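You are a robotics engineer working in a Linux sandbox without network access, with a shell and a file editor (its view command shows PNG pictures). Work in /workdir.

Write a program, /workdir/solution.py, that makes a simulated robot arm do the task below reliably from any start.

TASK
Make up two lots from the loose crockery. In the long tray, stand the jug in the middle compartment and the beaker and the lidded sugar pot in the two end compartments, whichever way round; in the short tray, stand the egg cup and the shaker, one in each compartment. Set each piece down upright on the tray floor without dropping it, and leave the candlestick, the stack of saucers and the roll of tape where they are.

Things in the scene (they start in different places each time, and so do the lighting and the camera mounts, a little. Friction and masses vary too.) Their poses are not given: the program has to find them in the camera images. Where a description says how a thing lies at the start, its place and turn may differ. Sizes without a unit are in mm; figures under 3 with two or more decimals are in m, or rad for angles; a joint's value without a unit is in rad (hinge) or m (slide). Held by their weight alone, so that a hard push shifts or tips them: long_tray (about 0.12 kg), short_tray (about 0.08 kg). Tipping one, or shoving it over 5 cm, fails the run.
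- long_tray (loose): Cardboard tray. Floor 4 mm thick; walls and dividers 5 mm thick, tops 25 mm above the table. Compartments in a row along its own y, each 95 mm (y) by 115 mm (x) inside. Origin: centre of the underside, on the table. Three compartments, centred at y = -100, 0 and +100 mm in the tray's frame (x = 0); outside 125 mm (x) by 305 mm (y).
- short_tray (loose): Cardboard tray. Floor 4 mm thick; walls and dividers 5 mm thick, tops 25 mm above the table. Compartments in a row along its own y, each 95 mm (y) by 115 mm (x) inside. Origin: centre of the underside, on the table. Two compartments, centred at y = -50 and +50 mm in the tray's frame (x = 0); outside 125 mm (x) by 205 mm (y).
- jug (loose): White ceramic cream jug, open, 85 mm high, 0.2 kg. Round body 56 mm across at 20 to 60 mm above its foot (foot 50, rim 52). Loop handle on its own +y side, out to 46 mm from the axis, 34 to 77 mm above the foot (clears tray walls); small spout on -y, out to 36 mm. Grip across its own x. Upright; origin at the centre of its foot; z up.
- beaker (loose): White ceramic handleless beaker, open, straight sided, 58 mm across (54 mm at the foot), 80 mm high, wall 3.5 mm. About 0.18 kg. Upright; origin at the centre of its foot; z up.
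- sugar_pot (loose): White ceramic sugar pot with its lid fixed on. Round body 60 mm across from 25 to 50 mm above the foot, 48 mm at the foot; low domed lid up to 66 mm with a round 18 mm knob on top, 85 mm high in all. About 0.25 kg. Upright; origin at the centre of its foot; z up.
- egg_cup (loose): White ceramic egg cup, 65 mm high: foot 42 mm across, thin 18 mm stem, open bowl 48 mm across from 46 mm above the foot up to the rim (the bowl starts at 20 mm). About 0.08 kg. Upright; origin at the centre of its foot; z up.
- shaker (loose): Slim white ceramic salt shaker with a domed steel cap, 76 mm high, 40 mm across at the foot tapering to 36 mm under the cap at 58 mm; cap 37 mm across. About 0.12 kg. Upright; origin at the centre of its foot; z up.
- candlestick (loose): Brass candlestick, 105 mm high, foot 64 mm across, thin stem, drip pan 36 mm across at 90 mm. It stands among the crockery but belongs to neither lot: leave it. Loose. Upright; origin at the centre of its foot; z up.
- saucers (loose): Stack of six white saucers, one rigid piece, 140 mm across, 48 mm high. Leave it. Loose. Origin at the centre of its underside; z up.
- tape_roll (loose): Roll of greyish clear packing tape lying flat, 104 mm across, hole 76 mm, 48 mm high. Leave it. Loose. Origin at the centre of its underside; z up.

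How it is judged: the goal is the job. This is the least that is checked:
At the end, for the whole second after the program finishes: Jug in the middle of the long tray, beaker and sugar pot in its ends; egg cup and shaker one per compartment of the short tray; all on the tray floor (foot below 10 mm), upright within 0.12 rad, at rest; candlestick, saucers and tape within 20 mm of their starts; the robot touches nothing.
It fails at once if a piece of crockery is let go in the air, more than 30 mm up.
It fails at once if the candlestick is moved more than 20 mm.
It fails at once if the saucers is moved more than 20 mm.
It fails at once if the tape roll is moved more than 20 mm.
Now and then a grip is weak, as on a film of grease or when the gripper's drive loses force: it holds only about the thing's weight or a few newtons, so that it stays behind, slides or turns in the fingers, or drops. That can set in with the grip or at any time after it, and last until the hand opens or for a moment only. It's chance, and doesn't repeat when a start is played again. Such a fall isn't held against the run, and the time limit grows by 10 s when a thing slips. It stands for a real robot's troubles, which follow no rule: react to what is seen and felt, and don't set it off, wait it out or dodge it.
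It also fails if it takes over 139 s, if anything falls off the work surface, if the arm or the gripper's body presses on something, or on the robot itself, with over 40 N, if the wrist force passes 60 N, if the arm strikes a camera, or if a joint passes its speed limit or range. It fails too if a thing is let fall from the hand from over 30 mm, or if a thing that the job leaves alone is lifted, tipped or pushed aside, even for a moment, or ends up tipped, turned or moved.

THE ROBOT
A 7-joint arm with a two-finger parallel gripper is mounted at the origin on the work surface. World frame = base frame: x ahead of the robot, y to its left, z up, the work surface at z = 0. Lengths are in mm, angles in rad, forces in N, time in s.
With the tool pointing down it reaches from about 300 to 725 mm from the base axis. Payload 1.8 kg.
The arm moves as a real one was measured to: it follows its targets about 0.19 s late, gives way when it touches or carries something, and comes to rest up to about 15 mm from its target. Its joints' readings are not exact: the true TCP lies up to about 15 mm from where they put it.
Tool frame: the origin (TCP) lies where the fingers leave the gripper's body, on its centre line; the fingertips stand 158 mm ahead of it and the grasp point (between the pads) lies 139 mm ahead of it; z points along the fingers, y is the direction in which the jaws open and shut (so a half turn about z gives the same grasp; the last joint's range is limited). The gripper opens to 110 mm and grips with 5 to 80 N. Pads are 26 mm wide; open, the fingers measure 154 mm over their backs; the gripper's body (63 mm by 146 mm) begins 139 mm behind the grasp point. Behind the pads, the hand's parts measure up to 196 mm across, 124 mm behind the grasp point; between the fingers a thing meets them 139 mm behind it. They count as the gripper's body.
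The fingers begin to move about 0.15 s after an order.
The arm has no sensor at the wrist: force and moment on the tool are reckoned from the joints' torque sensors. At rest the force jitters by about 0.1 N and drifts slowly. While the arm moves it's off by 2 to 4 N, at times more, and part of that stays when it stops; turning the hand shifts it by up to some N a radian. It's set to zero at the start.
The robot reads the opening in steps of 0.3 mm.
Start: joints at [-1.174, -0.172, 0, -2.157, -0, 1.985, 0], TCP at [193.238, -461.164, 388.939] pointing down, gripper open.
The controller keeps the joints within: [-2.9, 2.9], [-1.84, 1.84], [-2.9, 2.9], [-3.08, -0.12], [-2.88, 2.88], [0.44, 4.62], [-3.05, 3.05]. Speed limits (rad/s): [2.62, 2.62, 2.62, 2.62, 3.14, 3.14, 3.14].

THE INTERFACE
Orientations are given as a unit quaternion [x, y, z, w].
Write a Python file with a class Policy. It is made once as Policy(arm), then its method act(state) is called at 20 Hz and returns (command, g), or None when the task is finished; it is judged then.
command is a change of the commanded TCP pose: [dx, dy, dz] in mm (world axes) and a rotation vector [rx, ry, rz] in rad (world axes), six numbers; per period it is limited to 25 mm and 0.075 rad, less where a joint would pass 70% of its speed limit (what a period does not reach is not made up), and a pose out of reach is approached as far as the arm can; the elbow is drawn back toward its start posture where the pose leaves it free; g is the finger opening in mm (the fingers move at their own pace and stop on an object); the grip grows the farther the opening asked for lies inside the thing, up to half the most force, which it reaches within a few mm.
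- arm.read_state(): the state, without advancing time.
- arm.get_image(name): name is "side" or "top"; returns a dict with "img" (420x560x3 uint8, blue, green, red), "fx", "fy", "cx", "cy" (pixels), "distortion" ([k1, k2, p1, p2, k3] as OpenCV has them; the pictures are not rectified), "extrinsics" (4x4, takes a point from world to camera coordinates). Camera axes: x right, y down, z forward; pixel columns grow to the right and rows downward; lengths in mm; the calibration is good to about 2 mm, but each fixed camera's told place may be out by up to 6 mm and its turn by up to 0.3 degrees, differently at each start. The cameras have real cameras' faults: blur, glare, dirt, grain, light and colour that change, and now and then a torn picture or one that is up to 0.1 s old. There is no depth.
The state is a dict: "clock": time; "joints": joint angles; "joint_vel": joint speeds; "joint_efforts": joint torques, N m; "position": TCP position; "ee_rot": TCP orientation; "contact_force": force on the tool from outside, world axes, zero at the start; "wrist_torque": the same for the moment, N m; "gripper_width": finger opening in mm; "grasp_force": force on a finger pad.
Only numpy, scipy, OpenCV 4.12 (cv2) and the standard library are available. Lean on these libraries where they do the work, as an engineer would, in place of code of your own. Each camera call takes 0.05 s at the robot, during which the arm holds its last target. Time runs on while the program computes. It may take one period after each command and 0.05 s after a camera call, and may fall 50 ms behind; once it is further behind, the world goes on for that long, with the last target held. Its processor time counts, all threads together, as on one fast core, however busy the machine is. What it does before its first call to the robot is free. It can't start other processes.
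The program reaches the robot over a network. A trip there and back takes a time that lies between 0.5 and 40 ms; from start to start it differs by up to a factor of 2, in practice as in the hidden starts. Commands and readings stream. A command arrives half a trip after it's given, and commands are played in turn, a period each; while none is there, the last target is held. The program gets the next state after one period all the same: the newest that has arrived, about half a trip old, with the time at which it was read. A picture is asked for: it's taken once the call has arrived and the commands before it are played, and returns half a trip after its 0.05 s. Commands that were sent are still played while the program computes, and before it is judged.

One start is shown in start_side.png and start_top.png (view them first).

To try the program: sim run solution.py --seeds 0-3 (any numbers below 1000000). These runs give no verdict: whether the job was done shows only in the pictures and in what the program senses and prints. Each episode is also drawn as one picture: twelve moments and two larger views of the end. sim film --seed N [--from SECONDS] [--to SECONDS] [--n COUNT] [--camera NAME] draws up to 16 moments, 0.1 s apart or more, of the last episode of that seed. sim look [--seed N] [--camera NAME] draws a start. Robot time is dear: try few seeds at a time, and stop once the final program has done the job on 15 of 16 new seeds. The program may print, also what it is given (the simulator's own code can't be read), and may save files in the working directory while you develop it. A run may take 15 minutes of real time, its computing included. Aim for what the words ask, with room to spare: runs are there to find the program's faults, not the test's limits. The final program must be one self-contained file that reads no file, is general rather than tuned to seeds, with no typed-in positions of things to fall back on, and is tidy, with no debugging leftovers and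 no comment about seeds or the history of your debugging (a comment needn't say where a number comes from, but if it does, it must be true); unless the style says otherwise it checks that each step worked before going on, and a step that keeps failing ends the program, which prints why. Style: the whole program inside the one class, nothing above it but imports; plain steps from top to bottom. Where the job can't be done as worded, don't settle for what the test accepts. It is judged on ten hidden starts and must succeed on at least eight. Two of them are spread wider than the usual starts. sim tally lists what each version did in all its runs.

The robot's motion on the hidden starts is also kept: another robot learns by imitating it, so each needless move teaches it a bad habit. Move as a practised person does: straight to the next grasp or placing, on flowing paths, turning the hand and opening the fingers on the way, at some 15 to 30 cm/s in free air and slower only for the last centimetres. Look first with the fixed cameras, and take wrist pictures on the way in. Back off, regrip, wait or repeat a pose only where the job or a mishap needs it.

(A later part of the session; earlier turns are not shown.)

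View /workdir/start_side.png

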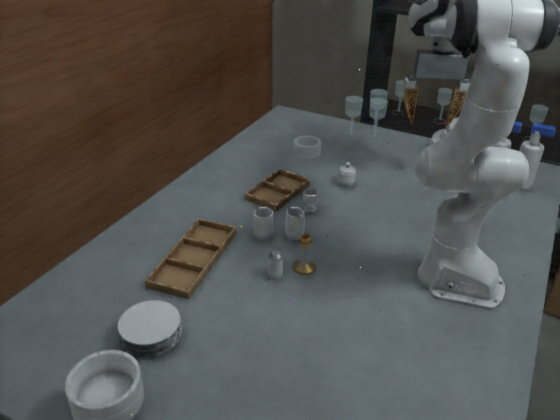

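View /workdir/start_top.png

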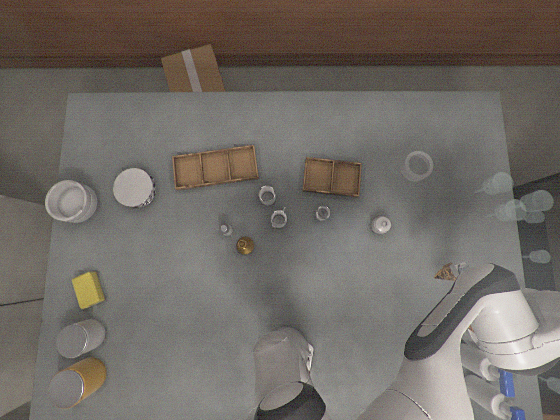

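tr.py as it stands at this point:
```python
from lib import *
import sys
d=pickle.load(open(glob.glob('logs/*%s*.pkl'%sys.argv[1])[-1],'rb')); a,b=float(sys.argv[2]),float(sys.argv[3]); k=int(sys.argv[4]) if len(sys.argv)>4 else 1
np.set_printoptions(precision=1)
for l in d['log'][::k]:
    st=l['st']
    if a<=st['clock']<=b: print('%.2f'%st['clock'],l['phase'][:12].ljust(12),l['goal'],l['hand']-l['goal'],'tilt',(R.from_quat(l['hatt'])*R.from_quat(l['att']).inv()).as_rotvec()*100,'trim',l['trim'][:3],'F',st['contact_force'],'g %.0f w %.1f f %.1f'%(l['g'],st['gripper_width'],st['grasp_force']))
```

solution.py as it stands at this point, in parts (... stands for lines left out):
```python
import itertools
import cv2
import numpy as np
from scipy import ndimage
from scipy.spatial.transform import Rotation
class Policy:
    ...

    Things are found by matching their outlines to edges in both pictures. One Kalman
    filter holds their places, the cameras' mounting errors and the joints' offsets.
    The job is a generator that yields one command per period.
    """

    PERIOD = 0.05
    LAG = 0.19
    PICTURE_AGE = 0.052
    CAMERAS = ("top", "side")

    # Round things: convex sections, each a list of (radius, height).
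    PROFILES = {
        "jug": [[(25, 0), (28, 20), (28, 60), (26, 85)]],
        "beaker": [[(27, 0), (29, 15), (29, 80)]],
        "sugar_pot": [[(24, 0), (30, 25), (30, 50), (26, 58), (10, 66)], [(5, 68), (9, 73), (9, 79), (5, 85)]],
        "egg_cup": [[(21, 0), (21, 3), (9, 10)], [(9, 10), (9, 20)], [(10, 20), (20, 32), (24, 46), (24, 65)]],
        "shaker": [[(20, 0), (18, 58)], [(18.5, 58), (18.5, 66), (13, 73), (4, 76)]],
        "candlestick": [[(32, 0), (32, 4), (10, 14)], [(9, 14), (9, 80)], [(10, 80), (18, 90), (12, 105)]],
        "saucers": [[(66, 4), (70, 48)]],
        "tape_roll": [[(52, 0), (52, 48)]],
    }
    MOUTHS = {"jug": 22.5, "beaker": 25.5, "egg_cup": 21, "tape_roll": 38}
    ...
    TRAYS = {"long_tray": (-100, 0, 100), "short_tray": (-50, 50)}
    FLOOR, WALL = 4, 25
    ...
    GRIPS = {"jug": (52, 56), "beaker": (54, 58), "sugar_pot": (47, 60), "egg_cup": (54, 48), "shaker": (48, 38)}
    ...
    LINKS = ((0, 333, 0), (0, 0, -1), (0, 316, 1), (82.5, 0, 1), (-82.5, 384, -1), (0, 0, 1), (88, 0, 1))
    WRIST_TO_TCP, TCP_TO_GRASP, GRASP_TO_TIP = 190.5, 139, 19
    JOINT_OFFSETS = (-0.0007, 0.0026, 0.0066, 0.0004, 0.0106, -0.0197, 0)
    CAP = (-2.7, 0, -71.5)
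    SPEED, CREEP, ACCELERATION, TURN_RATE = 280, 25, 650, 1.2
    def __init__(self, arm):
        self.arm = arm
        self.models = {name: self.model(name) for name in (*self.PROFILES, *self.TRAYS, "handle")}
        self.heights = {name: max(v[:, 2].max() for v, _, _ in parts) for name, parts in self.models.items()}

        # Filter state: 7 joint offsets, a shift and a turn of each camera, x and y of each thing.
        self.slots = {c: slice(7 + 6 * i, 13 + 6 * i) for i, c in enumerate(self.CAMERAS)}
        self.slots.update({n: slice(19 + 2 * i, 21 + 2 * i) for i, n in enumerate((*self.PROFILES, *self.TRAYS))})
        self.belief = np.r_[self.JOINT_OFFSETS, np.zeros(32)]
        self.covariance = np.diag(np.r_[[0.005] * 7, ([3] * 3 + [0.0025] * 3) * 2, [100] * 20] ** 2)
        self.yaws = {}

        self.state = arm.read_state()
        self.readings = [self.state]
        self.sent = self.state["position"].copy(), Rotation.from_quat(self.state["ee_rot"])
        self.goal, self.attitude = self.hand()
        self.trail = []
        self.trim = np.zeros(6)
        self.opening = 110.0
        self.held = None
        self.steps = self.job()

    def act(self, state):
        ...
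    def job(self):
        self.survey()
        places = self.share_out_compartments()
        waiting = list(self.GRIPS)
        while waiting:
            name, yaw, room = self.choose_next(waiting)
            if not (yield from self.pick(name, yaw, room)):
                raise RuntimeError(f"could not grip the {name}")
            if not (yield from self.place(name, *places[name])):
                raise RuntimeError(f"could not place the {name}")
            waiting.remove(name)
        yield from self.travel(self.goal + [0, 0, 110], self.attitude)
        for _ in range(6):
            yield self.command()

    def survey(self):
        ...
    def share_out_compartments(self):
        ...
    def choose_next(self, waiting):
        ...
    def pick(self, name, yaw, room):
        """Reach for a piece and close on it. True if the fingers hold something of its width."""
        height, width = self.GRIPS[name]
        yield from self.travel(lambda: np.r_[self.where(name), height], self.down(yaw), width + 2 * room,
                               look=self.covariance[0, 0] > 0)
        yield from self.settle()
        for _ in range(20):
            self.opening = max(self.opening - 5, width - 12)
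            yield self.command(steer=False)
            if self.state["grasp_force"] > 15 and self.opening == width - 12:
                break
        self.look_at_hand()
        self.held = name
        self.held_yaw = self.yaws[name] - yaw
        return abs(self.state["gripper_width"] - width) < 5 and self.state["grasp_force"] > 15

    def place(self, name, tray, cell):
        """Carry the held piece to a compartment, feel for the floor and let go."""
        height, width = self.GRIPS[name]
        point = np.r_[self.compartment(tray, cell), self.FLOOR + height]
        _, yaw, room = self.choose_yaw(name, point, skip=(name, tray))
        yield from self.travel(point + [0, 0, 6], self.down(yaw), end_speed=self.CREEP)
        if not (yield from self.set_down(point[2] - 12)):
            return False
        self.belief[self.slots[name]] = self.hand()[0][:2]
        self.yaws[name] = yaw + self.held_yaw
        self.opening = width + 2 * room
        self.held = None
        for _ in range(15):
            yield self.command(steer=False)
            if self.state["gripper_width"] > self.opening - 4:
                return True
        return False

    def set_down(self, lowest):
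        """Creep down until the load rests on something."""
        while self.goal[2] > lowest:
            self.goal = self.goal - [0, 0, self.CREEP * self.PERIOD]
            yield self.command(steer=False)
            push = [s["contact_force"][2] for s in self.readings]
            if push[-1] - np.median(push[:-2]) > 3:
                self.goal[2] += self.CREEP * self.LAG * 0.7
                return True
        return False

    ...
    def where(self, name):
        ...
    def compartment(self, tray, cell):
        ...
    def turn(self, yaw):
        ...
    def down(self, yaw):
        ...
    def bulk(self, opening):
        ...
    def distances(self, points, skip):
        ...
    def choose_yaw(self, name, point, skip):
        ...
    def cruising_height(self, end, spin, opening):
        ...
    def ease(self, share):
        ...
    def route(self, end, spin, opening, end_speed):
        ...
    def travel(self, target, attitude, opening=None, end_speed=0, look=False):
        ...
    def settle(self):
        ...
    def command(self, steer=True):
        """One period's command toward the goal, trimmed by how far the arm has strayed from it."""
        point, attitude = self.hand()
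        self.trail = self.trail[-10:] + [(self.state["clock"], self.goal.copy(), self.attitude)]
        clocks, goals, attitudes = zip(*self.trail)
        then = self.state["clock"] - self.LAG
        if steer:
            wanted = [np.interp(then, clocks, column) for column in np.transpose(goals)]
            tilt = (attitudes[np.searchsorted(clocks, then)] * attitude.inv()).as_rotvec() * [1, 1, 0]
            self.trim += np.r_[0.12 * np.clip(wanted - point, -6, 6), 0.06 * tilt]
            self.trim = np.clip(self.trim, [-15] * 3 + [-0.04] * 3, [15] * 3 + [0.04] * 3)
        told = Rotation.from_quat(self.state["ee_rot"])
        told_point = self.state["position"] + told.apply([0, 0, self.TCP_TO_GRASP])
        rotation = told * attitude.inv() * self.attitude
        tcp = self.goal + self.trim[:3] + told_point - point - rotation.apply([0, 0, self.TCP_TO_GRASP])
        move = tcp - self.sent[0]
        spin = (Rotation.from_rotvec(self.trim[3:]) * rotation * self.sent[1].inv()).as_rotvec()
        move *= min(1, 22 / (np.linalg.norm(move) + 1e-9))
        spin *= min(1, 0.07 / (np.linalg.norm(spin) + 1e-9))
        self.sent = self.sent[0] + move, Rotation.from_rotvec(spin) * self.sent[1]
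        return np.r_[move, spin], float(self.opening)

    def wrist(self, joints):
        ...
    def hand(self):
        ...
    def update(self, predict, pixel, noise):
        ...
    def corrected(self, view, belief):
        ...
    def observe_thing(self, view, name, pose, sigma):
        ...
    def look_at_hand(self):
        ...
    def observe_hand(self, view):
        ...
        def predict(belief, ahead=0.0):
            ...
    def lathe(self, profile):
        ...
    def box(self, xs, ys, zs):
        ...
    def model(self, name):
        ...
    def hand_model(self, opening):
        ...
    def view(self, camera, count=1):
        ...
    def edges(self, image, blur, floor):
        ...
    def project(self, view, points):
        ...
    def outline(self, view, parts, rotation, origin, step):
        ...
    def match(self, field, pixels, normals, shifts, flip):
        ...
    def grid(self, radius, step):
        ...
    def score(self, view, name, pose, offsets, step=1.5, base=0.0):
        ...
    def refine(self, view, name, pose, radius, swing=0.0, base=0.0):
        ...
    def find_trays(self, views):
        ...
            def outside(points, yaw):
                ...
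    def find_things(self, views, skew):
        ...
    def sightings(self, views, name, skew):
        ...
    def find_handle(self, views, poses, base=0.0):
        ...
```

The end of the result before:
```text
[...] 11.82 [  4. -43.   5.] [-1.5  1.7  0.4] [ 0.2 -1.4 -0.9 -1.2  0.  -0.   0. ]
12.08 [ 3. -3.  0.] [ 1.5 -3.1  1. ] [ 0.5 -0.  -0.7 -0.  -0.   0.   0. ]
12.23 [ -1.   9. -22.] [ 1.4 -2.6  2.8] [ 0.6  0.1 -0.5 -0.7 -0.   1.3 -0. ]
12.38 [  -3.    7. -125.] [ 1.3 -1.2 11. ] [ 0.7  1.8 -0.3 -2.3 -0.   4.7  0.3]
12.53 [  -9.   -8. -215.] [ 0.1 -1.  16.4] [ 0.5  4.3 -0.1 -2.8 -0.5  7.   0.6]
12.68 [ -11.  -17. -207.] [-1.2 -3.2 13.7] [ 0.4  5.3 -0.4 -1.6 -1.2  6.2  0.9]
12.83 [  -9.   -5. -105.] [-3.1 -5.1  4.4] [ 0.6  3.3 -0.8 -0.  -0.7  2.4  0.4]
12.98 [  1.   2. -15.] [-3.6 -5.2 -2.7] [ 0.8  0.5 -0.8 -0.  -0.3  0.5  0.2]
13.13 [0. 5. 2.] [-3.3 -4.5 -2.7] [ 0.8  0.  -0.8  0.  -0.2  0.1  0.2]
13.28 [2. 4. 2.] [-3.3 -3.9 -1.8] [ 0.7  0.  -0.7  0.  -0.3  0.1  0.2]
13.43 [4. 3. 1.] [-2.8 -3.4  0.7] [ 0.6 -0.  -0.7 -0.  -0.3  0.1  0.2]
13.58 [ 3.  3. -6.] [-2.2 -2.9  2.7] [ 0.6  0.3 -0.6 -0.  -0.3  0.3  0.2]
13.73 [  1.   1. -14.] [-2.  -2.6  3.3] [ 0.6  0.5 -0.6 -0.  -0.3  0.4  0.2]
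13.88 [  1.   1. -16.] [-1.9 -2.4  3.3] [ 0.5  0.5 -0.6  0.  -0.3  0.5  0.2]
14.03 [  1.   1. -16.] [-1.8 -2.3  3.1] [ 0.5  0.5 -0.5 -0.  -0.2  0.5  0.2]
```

```bash
cd /workdir; python3 - <<'E'
s=open('solution.py').read()
def rep(a,b,new):
    global s
    i=s.index(a); j=s.index(b,i); s=s[:i]+new+s[j:]
s=s.replace("LAG = 0.19","LAG = 0.22")
rep("        if steer:\n            wanted","        told = Rot",'''        before, wanted, after = np.transpose([np.interp(then + np.array([-0.08, 0, 0.08]), clocks, column)
                                              for column in np.transpose(goals)])
        velocity = (after - before) / 0.16
        stray = (before + wanted + after) / 3 - point
        stray = np.clip(stray - velocity * (velocity @ stray) / (velocity @ velocity + 30 ** 2), -10, 10)
        if steer:
            tilt = (attitudes[np.searchsorted(clocks, then)] * attitude.inv()).as_rotvec() * [1, 1, 0]
            self.drift = self.drift * np.exp(-np.linalg.norm(velocity[:2]) * self.PERIOD / 25) + np.r_[0.1 * stray, 0.04 * tilt]
            self.drift = np.clip(self.drift, [-12] * 3 + [-0.03] * 3, [12] * 3 + [0.03] * 3)
            self.trim += 0.5 * (self.drift + np.r_[0.5 * stray, 0.3 * tilt] - self.trim)
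''')
s=s.replace("self.trim = np.zeros(6)","self.drift, self.trim = np.zeros((2, 6))")
rep("        while waiting:","        yield from self.travel(self.goal + [0, 0, 110]",'''        while waiting:
            name, yaw, room = self.choose_next(waiting)
            if (yield from self.pick(name, yaw, room)) and (yield from self.place(name, *places[name])):
                waiting.remove(name)
            else:
                yield from self.recover(name)
''')
s=s.replace('''abs(self.state["gripper_width"] - width) < 5 and self.state["grasp_force"] > 15''','''abs(self.state["gripper_width"] + 3 - width) < 6 and self.state["grasp_force"] > 8''')
s=s.replace('''        yield from self.travel(point + [0, 0, 6], self.down(yaw), end_speed=self.CREEP)
''','''        for command in self.travel(point + [0, 0, 6], self.down(yaw), end_speed=self.CREEP):
            if self.state["gripper_width"] < self.opening + 1.5:
                return False
            yield command
''')
s=s.replace("width - 12","width - 16")
s=s.replace('''    def set_down(''','''    def recover(self, name):
        self.held = None
        yield from self.travel(self.goal + [0, 0, 30], self.attitude)
        for _ in range(10):
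            yield self.command()
        view = self.corrected(self.view("side", 3), self.belief)
        pose, score = self.refine(view, name, np.r_[self.where(name), 0], 20)
        print('refind', pose, self.where(name), score)
        if score < 0.3:
            azimuth = max(np.arctan2(self.goal[1], self.goal[0]) - 0.7, -1.2)
            yield from self.travel(np.r_[440 * np.cos(azimuth), 440 * np.sin(azimuth), 220], self.attitude)
            for _ in range(10):
                yield self.command()
            self.view("side", 3), self.view("top", 3)
            raise RuntimeError("lost")
        self.belief[self.slots[name]] = pose[:2]

    def set_down(''')
s=s.replace("look=self.covariance[0, 0] > 0","look=self.first").replace("        yield from self.settle()\n","        self.first = False\n        yield from self.settle()\n").replace("        self.held = None\n        self.steps","        self.held = None\n        self.first = True\n        self.steps")
open('solution.py','w').write(s)
E
python3 mk.py; sim run dev.py --seeds 0-1
```

```text
seed 0: ran (37.38 s, 1.36 s of it while the program computed)
  peaks (forces smoothed over 0.04 s; joint_speed as a share of its limit): {'wrist_N': 4.19, 'joint_speed': 0.43}
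  printed:
    5.29 pick egg_cup -1.17 13 -> True hand [429.56 -81.69  54.25] err [1.32 0.1  0.25] w 42.16 F 39.99
    8.04 set_down 46.0 -> True hand [ 658.28 -318.9    58.08] err [-1.64  0.12  0.23] w 42.16 F 39.99
    8.34 place egg_cup short_tray -50 -> True hand [ 658.92 -319.37   58.52] err [-1.   -0.36  0.67] w 70.99 F 0.0
    11.45 pick shaker -1.17 13 -> True hand [522.83 -58.77  46.3 ] err [-1.02  0.42 -1.7 ] w 34.27 F 39.96
    13.90 set_down 40.0 -> True hand [ 646.09 -219.5    49.96] err [-3.31  0.28  3.11] w 34.27 F 40.01
    14.20 place shaker short_tray 50 -> True hand [ 646.35 -219.65   49.6 ] err [-3.05  0.13  2.75] w 61.2 F 0.0
    17.46 pick jug -0.12 13 -> True hand [536.48  39.3   51.45] err [-0.83 -0.21 -0.55] w 51.41 F 40.01
    19.66 set_down 44.0 -> True hand [705.6   46.3   55.53] err [-2.42 -0.21  0.93] w 51.41 F 40.0
    19.96 place jug long_tray 0 -> True hand [706.37  45.74  56.12] err [-1.65 -0.77  1.52] w 79.15 F 0.0
    23.42 pick beaker -0.12 13 -> True hand [436.95 301.66  53.91] err [-0.37 -0.87 -0.09] w 54.67 F 39.97
    26.92 set_down 46.0 -> True hand [685.57 -51.95  58.22] err [ 2.54 -1.21 -2.13] w 54.67 F 39.98
    27.22 place beaker long_tray -100 -> True hand [686.91 -50.93  58.31] err [ 3.87 -0.19 -2.04] w 81.33 F 0.0
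    31.32 pick sugar_pot 0.4 13 -> True hand [350.44 387.09  46.52] err [ 1.84  0.05 -0.48] w 56.58 F 40.0
    34.27 set_down 39.0 -> True hand [726.72 144.45  51.48] err [-4.57  1.62 -4.37] w 56.58 F 40.0
    34.58 place sugar_pot long_tray 100 -> True hand [729.85 145.03  53.65] err [-1.45  2.2  -2.2 ] w 83.5 F 0.0
    LOG 224691_2398
seed 1: ran (36.55 s, 1.33 s of it while the program computed)
  peaks (forces smoothed over 0.04 s; joint_speed as a share of its limit): {'wrist_N': 5.9, 'joint_speed': 0.46}
  printed:
    4.57 pick sugar_pot -1.17 13 -> True hand [ 451.65 -413.04   47.22] err [ 0.17 -1.46  0.22] w 56.58 F 40.0
    6.67 set_down 39.0 -> True hand [ 646.83 -349.94   51.73] err [-5.3   0.72 -4.12] w 56.58 F 40.01
    6.97 place sugar_pot long_tray -100 -> True hand [ 649.47 -352.31   54.05] err [-2.66 -1.65 -1.8 ] w 83.5 F 0.0
    9.88 pick egg_cup -1.17 13 -> True hand [ 492.85 -205.01   53.78] err [-2.06  1.94 -0.22] w 42.16 F 39.97
    12.53 set_down 46.0 -> True hand [698.71  62.95  58.01] err [-1.02 -2.82 -2.34] w 42.16 F 39.97
    12.82 place egg_cup short_tray -50 -> True hand [700.46  62.39  58.89] err [ 0.73 -3.38 -1.46] w 70.99 F 0.0
    15.78 pick shaker -1.17 13 -> True hand [487.12 -31.61  47.3 ] err [-0.98  0.29 -0.7 ] w 34.27 F 39.96
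    18.38 set_down 40.0 -> True hand [702.48 162.22  51.21] err [-1.78 -2.44 -0.64] w 34.27 F 40.0
    18.68 place shaker short_tray 50 -> True hand [703.93 161.87  51.82] err [-0.33 -2.79 -0.03] w 61.2 F 0.0
    22.34 pick jug 0.4 13 -> True hand [499.04 160.95  52.68] err [-1.82 -1.73  0.68] w 51.41 F 39.99
    25.19 set_down 44.0 -> True hand [ 627.78 -250.07   56.95] err [-1.88  4.08 -5.15] w 51.41 F 40.17
    25.49 place jug long_tray 0 -> True hand [ 631.79 -252.1    59.47] err [ 2.13  2.05 -2.63] w 79.15 F 0.0
    30.00 pick beaker 0.93 13 -> True hand [421.68 391.23  53.11] err [ 2.21 -0.08 -0.89] w 54.94 F 40.0
    33.45 set_down 46.0 -> True hand [ 606.24 -153.37   57.25] err [-0.75  3.71 -4.35] w 54.94 F 40.0
    33.75 place beaker long_tray 100 -> True hand [ 609.43 -154.27   58.77] err [ 2.44  2.82 -2.83] w 81.33 F 0.0
    LOG 224691_0043
seed 0 drawn, picture: /workdir/pics/film_24_0.png
seed 1 drawn, picture: /workdir/pics/film_24_1.png
2 run
```

View /workdir/pics/film_24_1.png

```bash
cd /workdir; python3 tr.py 691_0043 20 30 2
```

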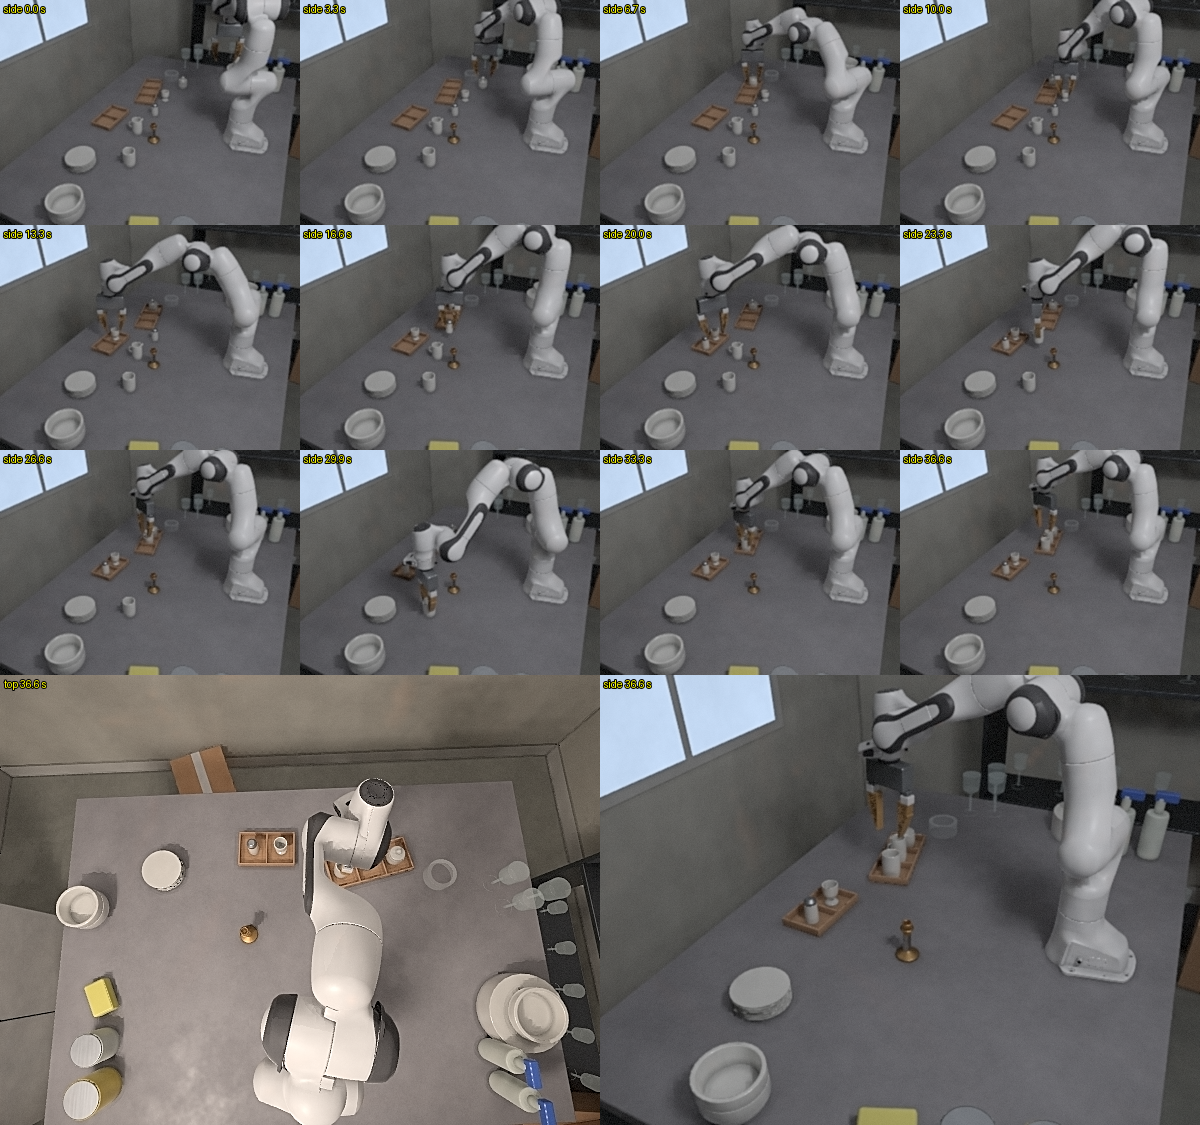

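```text
20.08 pick:jug     [586.3 163.5 134. ] [33.5  2.7 -3.1] tilt [  0.    1.6 -31.3] trim [-0.8 -2.8  3. ] F [ 2.1  2.4 -0.5] g 82 w 81.9 f 0.0
20.18 pick:jug     [575.7 163.4 134. ] [33.5  2.  -2.2] tilt [  0.1   1.6 -31.4] trim [-0.8 -2.3  2.7] F [3.3 3.  0. ] g 82 w 81.9 f 0.0
20.28 pick:jug     [564.3 163.3 133.9] [34.2  2.  -1.5] tilt [  0.1   1.6 -31.4] trim [-0.8 -2.1  2.2] F [ 3.2  3.5 -0.7] g 82 w 81.9 f 0.0
20.38 pick:jug     [551.6 163.2 133.2] [35.8  2.4 -0.8] tilt [  0.    1.5 -31.3] trim [-0.8 -2.1  2. ] F [ 4.4  5.1 -0.5] g 82 w 81.9 f 0.0
20.48 pick:jug     [536.3 163.  131.1] [39.8  2.8  0.9] tilt [ -0.2   1.5 -31.2] trim [-0.7 -2.3  2. ] F [ 3.8  4.1 -0.5] g 82 w 81.9 f 0.0
20.58 pick:jug     [518.2 162.9 125.1] [46.   2.8  5.8] tilt [ -0.4   1.4 -28.7] trim [-0.7 -2.3  2.4] F [4.4 4.2 1. ] g 82 w 81.9 f 0.0
20.68 pick:jug     [506.6 162.7 116.1] [44.2  2.1 12.8] tilt [ -0.7   1.3 -19.7] trim [-0.8 -1.9  3. ] F [2.7 4.1 1.9] g 82 w 81.9 f 0.0
20.78 pick:jug     [501.3 162.7 104.3] [34.1  0.8 20.5] tilt [ -1.    1.3 -10.6] trim [-1.5 -1.2  3.8] F [2.2 4.8 1.6] g 82 w 81.9 f 0.0
20.88 pick:jug     [500.9 162.7  89.9] [20.2 -0.9 28.5] tilt [-1.3  1.2 -5.4] trim [-3.1 -0.3  4.2] F [ 1.4  5.8 -0.2] g 82 w 81.9 f 0.0
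20.98 pick:jug     [500.9 162.7  78.1] [ 9.4 -2.4 31.2] tilt [-1.5  1.  -3. ] trim [-4.5  0.8  3.3] F [1.9 6.3 1.7] g 82 w 81.9 f 0.0
21.08 pick:jug     [500.9 162.7  69. ] [ 2.4 -2.6 28.9] tilt [-1.3  0.8 -2. ] trim [-4.2  1.7  2.3] F [1.9 5.3 1.1] g 82 w 81.9 f 0.0
21.18 pick:jug     [500.9 162.7  62. ] [-2.9 -2.2 24.5] tilt [-1.1  0.7 -1.6] trim [-2.1  2.1  1.8] F [2.8 5.  0.2] g 82 w 81.9 f 0.0
21.28 pick:jug     [500.9 162.7  57.1] [-5.7 -1.  19.3] tilt [-0.8  0.6 -1.3] trim [0.3 2.1 1.6] F [1.5 6.5 0.4] g 82 w 81.9 f 0.0
21.38 pick:jug     [500.9 162.7  53.9] [-5.8  0.1 14.2] tilt [-0.5  0.7 -1.3] trim [2.  1.7 1.3] F [0.9 6.1 1.2] g 82 w 81.9 f 0.0
21.48 pick:jug     [500.9 162.7  52.6] [-4.4  0.4  9. ] tilt [-0.3  0.6 -1.4] trim [2.7 1.3 1. ] F [0.5 6.7 1.5] g 82 w 81.9 f 0.0
21.58 pick:jug     [500.9 162.7  52. ] [-3.4 -0.1  4.7] tilt [-0.1  0.6 -1.5] trim [3.1 1.4 0.8] F [1.8 6.8 1.5] g 82 w 81.9 f 0.0
21.68 pick:jug     [500.9 162.7  52. ] [-2.8 -0.8  1.7] tilt [-0.1  0.6 -1.6] trim [3.3 1.7 0.7] F [1.1 6.5 1.8] g 82 w 81.9 f 0.0
21.78 pick:jug     [500.9 162.7  52. ] [-2.3 -1.2  0.4] tilt [-0.1  0.5 -1.6] trim [3.3 1.7 0.7] F [1.3 6.8 1.5] g 72 w 81.9 f 0.0
21.88 pick:jug     [500.9 162.7  52. ] [-2.1 -1.2  0.2] tilt [-0.2  0.4 -1.6] trim [3.3 1.7 0.7] F [1.1 6.9 1.9] g 62 w 81.9 f 0.0
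21.98 pick:jug     [500.9 162.7  52. ] [-2.  -0.9  0.2] tilt [-0.2  0.4 -1.5] trim [3.3 1.7 0.7] F [0.8 6.6 1.4] g 52 w 74.5 f 0.0
22.08 pick:jug     [500.9 162.7  52. ] [-1.9 -0.8  0.2] tilt [-0.3  0.3 -1.4] trim [3.3 1.7 0.7] F [0.9 6.6 1.5] g 42 w 64.7 f 0.0
22.18 pick:jug     [500.9 162.7  52. ] [-1.9 -0.8  0.1] tilt [-0.3  0.3 -1.4] trim [3.3 1.7 0.7] F [0.8 6.8 1.6] g 40 w 54.9 f 0.1
22.39 place:jug    [500.9 162.7  55.3] [-1.8 -1.7 -2.6] tilt [-0.5  0.2 -1.4] trim [3.3 2.4 0.7] F [0.4 6.4 2.6] g 40 w 51.4 f 40.0
22.49 place:jug    [500.9 162.7  64.8] [ -1.8  -1.7 -12.1] tilt [-0.5  0.2 -1.3] trim [3.6 2.8 0.8] F [0.5 6.1 1.8] g 40 w 51.4 f 40.0
22.59 place:jug    [500.9 162.7  80.5] [ -1.5  -1.4 -27.6] tilt [-0.5  0.1 -1.2] trim [3.8 3.1 1.3] F [ 0.4  6.4 -0.9] g 40 w 51.4 f 39.9
22.69 place:jug    [501.6 160.1  94.2] [ -0.2   2.1 -39.5] tilt [-0.5 -0.2 -1.1] trim [3.3 3.  1.4] F [ 0.6  6.4 -3. ] g 40 w 51.4 f 39.9
22.79 place:jug    [504.2 151.9 104.4] [  0.1  11.5 -43. ] tilt [-0.4 -0.4 -1.2] trim [1.7 2.6 1.5] F [ 1.5  6.7 -4. ] g 40 w 51.4 f 39.9
22.89 place:jug    [508.9 136.6 112. ] [ -1.8  26.1 -38.8] tilt [-0.3 -0.5 -1.6] trim [-1.   3.2  2.2] F [ 1.9  8.5 -3.1] g 40 w 51.4 f 39.9
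22.99 place:jug    [515.9 113.9 116.2] [ -6.2  43.8 -29.3] tilt [-0.3 -0.7 -2.8] trim [-3.8  3.9  4.6] F [ 0.8  8.8 -2.3] g 40 w 51.4 f 39.9
23.09 place:jug    [524.1  87.4 117. ] [-12.1  59.2 -18. ] tilt [-0.4 -0.9 -4.8] trim [-4.6  2.6  5.9] F [ 0.2 11.  -1.5] g 40 w 51.4 f 39.9
23.19 place:jug    [532.3  60.9 117. ] [-17.5  67.1  -8.9] tilt [-0.6 -0.9 -6.9] trim [-3.5  1.   5.2] F [ 0.8 10.5 -1.6] g 40 w 51.4 f 39.9
23.29 place:jug    [540.5  34.4 117. ] [-20.7  67.3  -3.5] tilt [-0.8 -0.8 -8.9] trim [-1.6  0.3  3.6] F [ 0.9  8.8 -0.8] g 40 w 51.4 f 39.9
23.39 place:jug    [548.7   7.9 117. ] [-22.2  63.2  -1.4] tilt [ -0.9  -0.8 -10.7] trim [0.4 0.4 2.1] F [ 1.   7.8 -2.5] g 40 w 51.4 f 39.9
23.49 place:jug    [556.9 -18.6 117. ] [-23.8  58.8  -0.6] tilt [ -0.9  -0.8 -12.2] trim [2.4 0.8 1. ] F [ 0.1  7.9 -1.7] g 40 w 51.4 f 39.9
23.59 place:jug    [565.1 -45.1 117. ] [-24.5  56.8  -0.7] tilt [ -0.9  -0.9 -13.1] trim [3.8 1.2 0.7] F [ 0.5  8.3 -2.2] g 40 w 51.4 f 39.9
23.69 place:jug    [573.2 -71.6 117. ] [-24.5  57.4  -1.6] tilt [ -0.9  -0.8 -13.6] trim [4.4 1.3 0.9] F [ 1.5  7.7 -3. ] g 40 w 51.4 f 39.9
23.79 place:jug    [581.4 -98.1 117. ] [-24.   59.2  -2.5] tilt [ -0.9  -0.8 -13.5] trim [4.1 1.3 1.4] F [ 0.6  8.  -2.5] g 40 w 51.4 f 39.9
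23.89 place:jug    [ 589.6 -124.6  117. ] [-23.6  61.   -3. ] tilt [ -0.9  -0.7 -13.1] trim [3.6 1.1 1.9] F [ 0.5  8.5 -2.9] g 40 w 51.4 f 39.9
23.99 place:jug    [ 597.8 -151.1  117. ] [-23.7  62.   -2.9] tilt [ -0.9  -0.6 -12.3] trim [3.2 1.  2.1] F [-0.2 10.2 -2.8] g 40 w 51.4 f 39.9
24.09 place:jug    [ 606.  -177.6  117. ] [-24.3  62.3  -2.4] tilt [ -1.   -0.6 -11.1] trim [3.3 1.  1.9] F [-1.1  7.8 -3.6] g 40 w 51.4 f 39.9
24.19 place:jug    [ 613.9 -203.2  116.4] [-25.   61.6  -1.1] tilt [-1.  -0.5 -9.5] trim [3.7 1.1 1.6] F [-0.4  9.4 -1.4] g 40 w 51.4 f 39.9
24.29 place:jug    [ 620.4 -224.3  113.1] [-24.3  56.4   2.7] tilt [-1.  -0.5 -7.4] trim [4.2 1.2 1.1] F [-0.8  9.2 -1.8] g 40 w 51.4 f 39.9
24.39 place:jug    [ 625.4 -240.3  106.6] [-21.8  47.    9. ] tilt [-1.  -0.5 -5.2] trim [4.7 1.4 0.8] F [-1.1  9.3 -2.9] g 40 w 51.4 f 39.9
24.49 place:jug    [ 628.4 -250.1   97. ] [-17.8  33.9  16.4] tilt [-1.1 -0.5 -3.6] trim [5.  1.4 0.8] F [-0.3  8.7 -2.2] g 40 w 51.4 f 39.9
24.59 place:jug    [ 629.6 -253.9   86.2] [-13.   18.9  21.6] tilt [-1.2 -0.4 -2.6] trim [5.3 1.3 0.8] F [ 0.4  7.8 -1.5] g 40 w 51.4 f 39.9
24.69 place:jug    [ 629.7 -254.1   77.2] [-9.   6.3 21.5] tilt [-1.3 -0.  -2.1] trim [5.7 1.2 0.7] F [ 0.1  8.3 -0.7] g 40 w 51.4 f 39.9
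24.79 place:jug    [ 629.7 -254.1   70.3] [-8.   0.2 16.8] tilt [-1.1  0.9 -1.8] trim [6.8 1.2 0.6] F [-0.5  7.3 -0.8] g 40 w 51.4 f 39.9
24.89 place:jug    [ 629.7 -254.1   65.3] [-8.1 -0.  10.3] tilt [-0.7  2.1 -1.6] trim [8.4 1.  0.7] F [ 0.1  6.5 -1.2] g 40 w 51.4 f 39.9
24.99 place:jug    [ 629.7 -254.1   62. ] [-6.7  2.   4.6] tilt [-0.4  2.5 -1.2] trim [9.6 0.  0.9] F [ 0.   7.4 -2. ] g 40 w 51.4 f 39.9
25.09 set_down:    [ 629.7 -254.1   59.5] [-4.2  3.7  0.9] tilt [-0.3  2.3 -0.9] trim [9.6 0.  0.9] F [ 0.4  7.7 -1.8] g 40 w 51.4 f 39.9
25.19 place:jug    [ 629.7 -254.1   62.1] [-1.9  4.1 -5.2] tilt [-0.3  2.  -0.8] trim [9.6 0.  0.9] F [-4.7  7.7 11.3] g 82 w 51.4 f 40.2
25.29 place:jug    [ 629.7 -254.1   62.1] [-0.5  3.  -4.7] tilt [-0.3  1.6 -0.9] trim [9.6 0.  0.9] F [-0.1  8.6 -1.1] g 82 w 51.4 f 39.9
25.39 place:jug    [ 629.7 -254.1   62.1] [ 0.1  2.6 -4.4] tilt [-0.1  1.4 -1. ] trim [9.6 0.  0.9] F [-1.2  8.7  0.3] g 82 w 60.4 f 0.0
25.49 pick:beaker  [ 629.7 -254.1   63.4] [ 2.1  2.1 -3.9] tilt [-0.1  1.  -1. ] trim [ 7.5 -0.4  1.6] F [-0.6  8.6 -0. ] g 82 w 79.2 f 0.0
25.59 pick:beaker  [ 629.7 -254.1   69.3] [ 3.9  1.8 -8.3] tilt [-0.1  0.6 -1. ] trim [ 4.9 -0.8  1.8] F [-0.5  8.7 -0.1] g 82 w 81.6 f 0.0
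25.69 pick:beaker  [ 629.7 -254.1   82.1] [  4.5   1.4 -20.5] tilt [-0.   0.4 -1.1] trim [ 3.3 -1.   1.9] F [-0.2  8.9 -0.7] g 82 w 81.9 f 0.0
25.79 pick:beaker  [ 629.6 -254.1   99.7] [  5.2   0.3 -36.5] tilt [-0.1  0.2 -1.3] trim [ 2.  -0.8  2. ] F [-0.2  8.9 -1.4] g 82 w 81.9 f 0.0
25.89 pick:beaker  [ 628.6 -250.8  112.8] [  7.7  -4.5 -43.4] tilt [-0.2 -0.4 -1.4] trim [ 0.2 -0.1  1.9] F [-0.8  8.8 -2.6] g 82 w 81.9 f 0.0
25.99 pick:beaker  [ 625.6 -241.7  122.7] [ 11.3 -13.9 -40.4] tilt [-0.1 -0.8 -1.5] trim [-1.6  0.4  1.9] F [ 1.1  6.9 -1.6] g 82 w 81.9 f 0.0
26.09 pick:beaker  [ 620.3 -225.3  129.9] [ 16.3 -28.1 -31.3] tilt [ 0.2 -1.1 -1.3] trim [-3.  -0.4  1.8] F [-0.1  5.5 -1.7] g 82 w 81.9 f 0.0
26.19 pick:beaker  [ 612.6 -201.7  133.5] [ 23.5 -45.5 -19.2] tilt [ 0.6 -1.5 -0.7] trim [-4.6 -1.4  1.5] F [-0.5  6.6 -1.2] g 82 w 81.9 f 0.0
26.29 pick:beaker  [ 604.  -175.4  134. ] [ 29.8 -60.4  -8.4] tilt [ 1.1 -1.8  0. ] trim [-6.3 -1.7  0.4] F [ 0.8  4.8 -0.1] g 82 w 81.9 f 0.0
26.39 pick:beaker  [ 595.4 -148.9  134. ] [ 31.8 -68.2  -2.9] tilt [ 1.4 -1.2  0.3] trim [-6.7 -1.9 -0.1] F [0.5 4.8 0.2] g 82 w 81.9 f 0.0
26.49 pick:beaker  [ 586.8 -122.5  134. ] [ 29.5 -68.5  -2. ] tilt [1.7 0.4 0.5] trim [-5.7 -1.7  0.6] F [-0.4  5.5 -0.8] g 82 w 81.9 f 0.0
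26.59 pick:beaker  [578.2 -96.1 134. ] [ 28.  -65.4  -2.9] tilt [1.7 1.5 0.7] trim [-4.9 -1.5  1.5] F [-0.4  6.6 -0.2] g 82 w 81.9 f 0.0
26.69 pick:beaker  [569.6 -69.7 134. ] [ 27.9 -62.1  -3.8] tilt [1.6 1.8 0.9] trim [-4.9 -1.5  2.3] F [0.  6.7 0.9] g 82 w 81.9 f 0.0
26.79 pick:beaker  [561.  -43.3 134. ] [ 28.  -59.8  -3.8] tilt [1.5 1.8 1. ] trim [-5.4 -1.7  2.6] F [0.1 6.4 0.4] g 82 w 81.9 f 0.0
26.89 pick:beaker  [552.4 -16.9 134. ] [ 27.5 -58.7  -3.1] tilt [1.5 1.7 1.1] trim [-5.6 -1.8  2.5] F [ 0.5  7.  -0.7] g 84 w 81.9 f 0.0
26.99 pick:beaker  [543.8   9.5 134. ] [ 26.2 -58.5  -2.3] tilt [1.5 1.7 1.1] trim [-5.2 -1.6  2. ] F [-0.3  6.9 -1. ] g 84 w 81.9 f 0.0
27.09 pick:beaker  [535.2  35.9 134. ] [ 24.7 -58.6  -1.7] tilt [1.4 1.7 1.1] trim [-4.3 -1.4  1.6] F [0.8 6.2 0. ] g 84 w 83.2 f 0.0
27.19 pick:beaker  [526.6  62.3 134. ] [ 23.3 -58.4  -1.5] tilt [1.3 1.8 1.1] trim [-3.5 -1.1  1.3] F [-0.1  5.6 -0.6] g 84 w 84.0 f 0.0
27.29 pick:beaker  [518.   88.7 134. ] [ 22.4 -58.1  -1.8] tilt [1.2 1.8 1.1] trim [-2.8 -0.9  1.3] F [-0.4  6.5 -1.2] g 84 w 84.0 f 0.0
27.39 pick:beaker  [509.4 115.1 134. ] [ 21.9 -57.6  -2.1] tilt [1.  1.9 1.2] trim [-2.3 -0.8  1.4] F [-0.5  7.5 -0.9] g 84 w 84.0 f 0.0
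27.49 pick:beaker  [500.8 141.5 134. ] [ 21.5 -57.4  -2.4] tilt [0.9 1.9 1.2] trim [-2.1 -0.7  1.6] F [-0.4  5.5 -0.6] g 84 w 84.0 f 0.0
27.59 pick:beaker  [492.2 167.9 134. ] [ 21.2 -57.4  -2.3] tilt [0.7 1.9 1.3] trim [-1.8 -0.6  1.7] F [-0.5  6.2  0.2] g 84 w 84.0 f 0.0
27.69 pick:beaker  [483.6 194.3 134. ] [ 20.8 -57.6  -2. ] tilt [0.5 1.8 1.3] trim [-1.6 -0.5  1.6] F [0.3 6.3 0.8] g 84 w 84.0 f 0.0
27.79 pick:beaker  [475.  220.7 134. ] [ 20.3 -57.9  -1.6] tilt [0.4 1.8 1.3] trim [-1.2 -0.4  1.4] F [0.1 7.3 1.3] g 84 w 84.0 f 0.0
27.89 pick:beaker  [466.4 247.1 134. ] [ 19.6 -58.   -1.3] tilt [0.4 1.7 1.3] trim [-0.8 -0.3  1.1] F [ 1.2  7.7 -1.5] g 84 w 84.0 f 0.0
27.99 pick:beaker  [457.8 273.5 134. ] [ 18.  -58.7  -1.2] tilt [0.4 1.6 1.2] trim [0. 0. 1.] F [ 0.6  7.6 -0.1] g 84 w 84.0 f 0.0
28.09 pick:beaker  [449.2 299.9 134. ] [ 15.3 -60.2  -0.9] tilt [0.4 1.4 1.2] trim [1.6 0.5 0.8] F [ 1.5  6.4 -0.2] g 84 w 84.0 f 0.0
28.19 pick:beaker  [440.6 326.3 134. ] [ 12.9 -62.4   0.1] tilt [0.2 1.1 1.1] trim [3.6 1.2 0.3] F [ 0.8  6.8 -0.8] g 84 w 84.0 f 0.0
28.29 pick:beaker  [432.2 352.1 132.1] [ 12.6 -63.2   3.4] tilt [0.2 0.5 1.2] trim [ 4.7  1.5 -0.5] F [ 0.6  5.8 -0. ] g 84 w 84.0 f 0.0
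28.39 pick:beaker  [425.7 372.1 126.5] [ 12.1 -57.2   9.9] tilt [ 0.4 -0.1  1.2] trim [ 4.6  1.5 -1.3] F [1.1 4.7 0.4] g 84 w 84.0 f 0.0
28.49 pick:beaker  [421.7 384.5 117.8] [  9.2 -44.1  17.5] tilt [ 0.7 -0.4  1.2] trim [ 4.   1.2 -1.8] F [0.  6.1 1.4] g 84 w 84.0 f 0.0
28.59 pick:beaker  [419.8 390.4 106.5] [  3.7 -28.4  24.3] tilt [ 0.6 -0.1  1.2] trim [ 3.9  0.9 -1.8] F [0.1 7.8 0.8] g 84 w 84.0 f 0.0
28.69 pick:beaker  [419.5 391.3  92.3] [ -3.  -14.5  30.5] tilt [0.2 0.6 1.2] trim [ 5.   1.1 -1.5] F [-0.6  8.1  0.2] g 84 w 84.0 f 0.0
28.79 pick:beaker  [419.5 391.3  80.4] [-6.6 -5.7 31.5] tilt [0.1 1.1 1.2] trim [ 6.4  1.4 -1.1] F [-0.2  7.6  1.2] g 84 w 84.0 f 0.0
28.89 pick:beaker  [419.5 391.3  71.2] [-6.2 -2.6 27.6] tilt [0.1 1.3 1. ] trim [ 7.2  1.9 -0.8] F [-0.8  8.8  0.5] g 84 w 84.0 f 0.0
28.99 pick:beaker  [419.5 391.3  64.1] [-3.3 -2.9 21.4] tilt [0.  1.4 0.8] trim [ 7.   2.6 -0.8] F [0.  8.8 0.7] g 84 w 84.0 f 0.0
29.09 pick:beaker  [419.5 391.3  59.1] [-0.3 -3.8 14.8] tilt [0.  1.5 0.6] trim [ 6.   3.7 -0.7] F [0.8 9.  0.3] g 84 w 84.0 f 0.0
29.19 pick:beaker  [419.5 391.3  55.9] [ 1.4 -3.9  9. ] tilt [0.  1.5 0.5] trim [ 5.   4.6 -0.7] F [1.  8.3 0.1] g 84 w 84.0 f 0.0
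29.29 pick:beaker  [419.5 391.3  54.6] [ 1.4 -2.7  4.1] tilt [0.  1.5 0.5] trim [ 4.4  5.  -0.5] F [-0.1  8.3  0.6] g 84 w 84.0 f 0.0
29.39 pick:beaker  [419.5 391.3  54. ] [ 0.6 -0.8  1.2] tilt [0.  1.4 0.5] trim [ 4.3  4.9 -0.3] F [-0.3  7.8  0.7] g 79 w 84.0 f 0.0
29.49 pick:beaker  [419.5 391.3  54. ] [-0.1  0.8 -0.3] tilt [-0.   1.2  0.7] trim [ 4.3  4.9 -0.3] F [-0.1  7.7  1. ] g 69 w 84.0 f 0.0
29.59 pick:beaker  [419.5 391.3  54. ] [-0.1  1.4 -0.6] tilt [-0.1  1.   0.8] trim [ 4.3  4.9 -0.3] F [0.1 7.6 1.1] g 59 w 80.8 f 0.0
29.69 pick:beaker  [419.5 391.3  54. ] [ 0.4  1.2 -0.8] tilt [-0.2  0.7  0.8] trim [ 4.3  4.9 -0.3] F [-0.3  7.7  0.9] g 49 w 71.8 f 0.0
29.79 pick:beaker  [419.5 391.3  54. ] [ 1.   0.7 -1. ] tilt [-0.4  0.6  0.8] trim [ 4.3  4.9 -0.3] F [-0.7  7.8  0.8] g 42 w 61.7 f 0.0
29.89 place:beaker [419.5 391.3  55.3] [ 2.2 -0.1 -2.2] tilt [-0.7  0.2  0.9] trim [ 3.9  4.4 -0.1] F [-1.6  7.5  2.8] g 42 w 54.9 f 40.0
```

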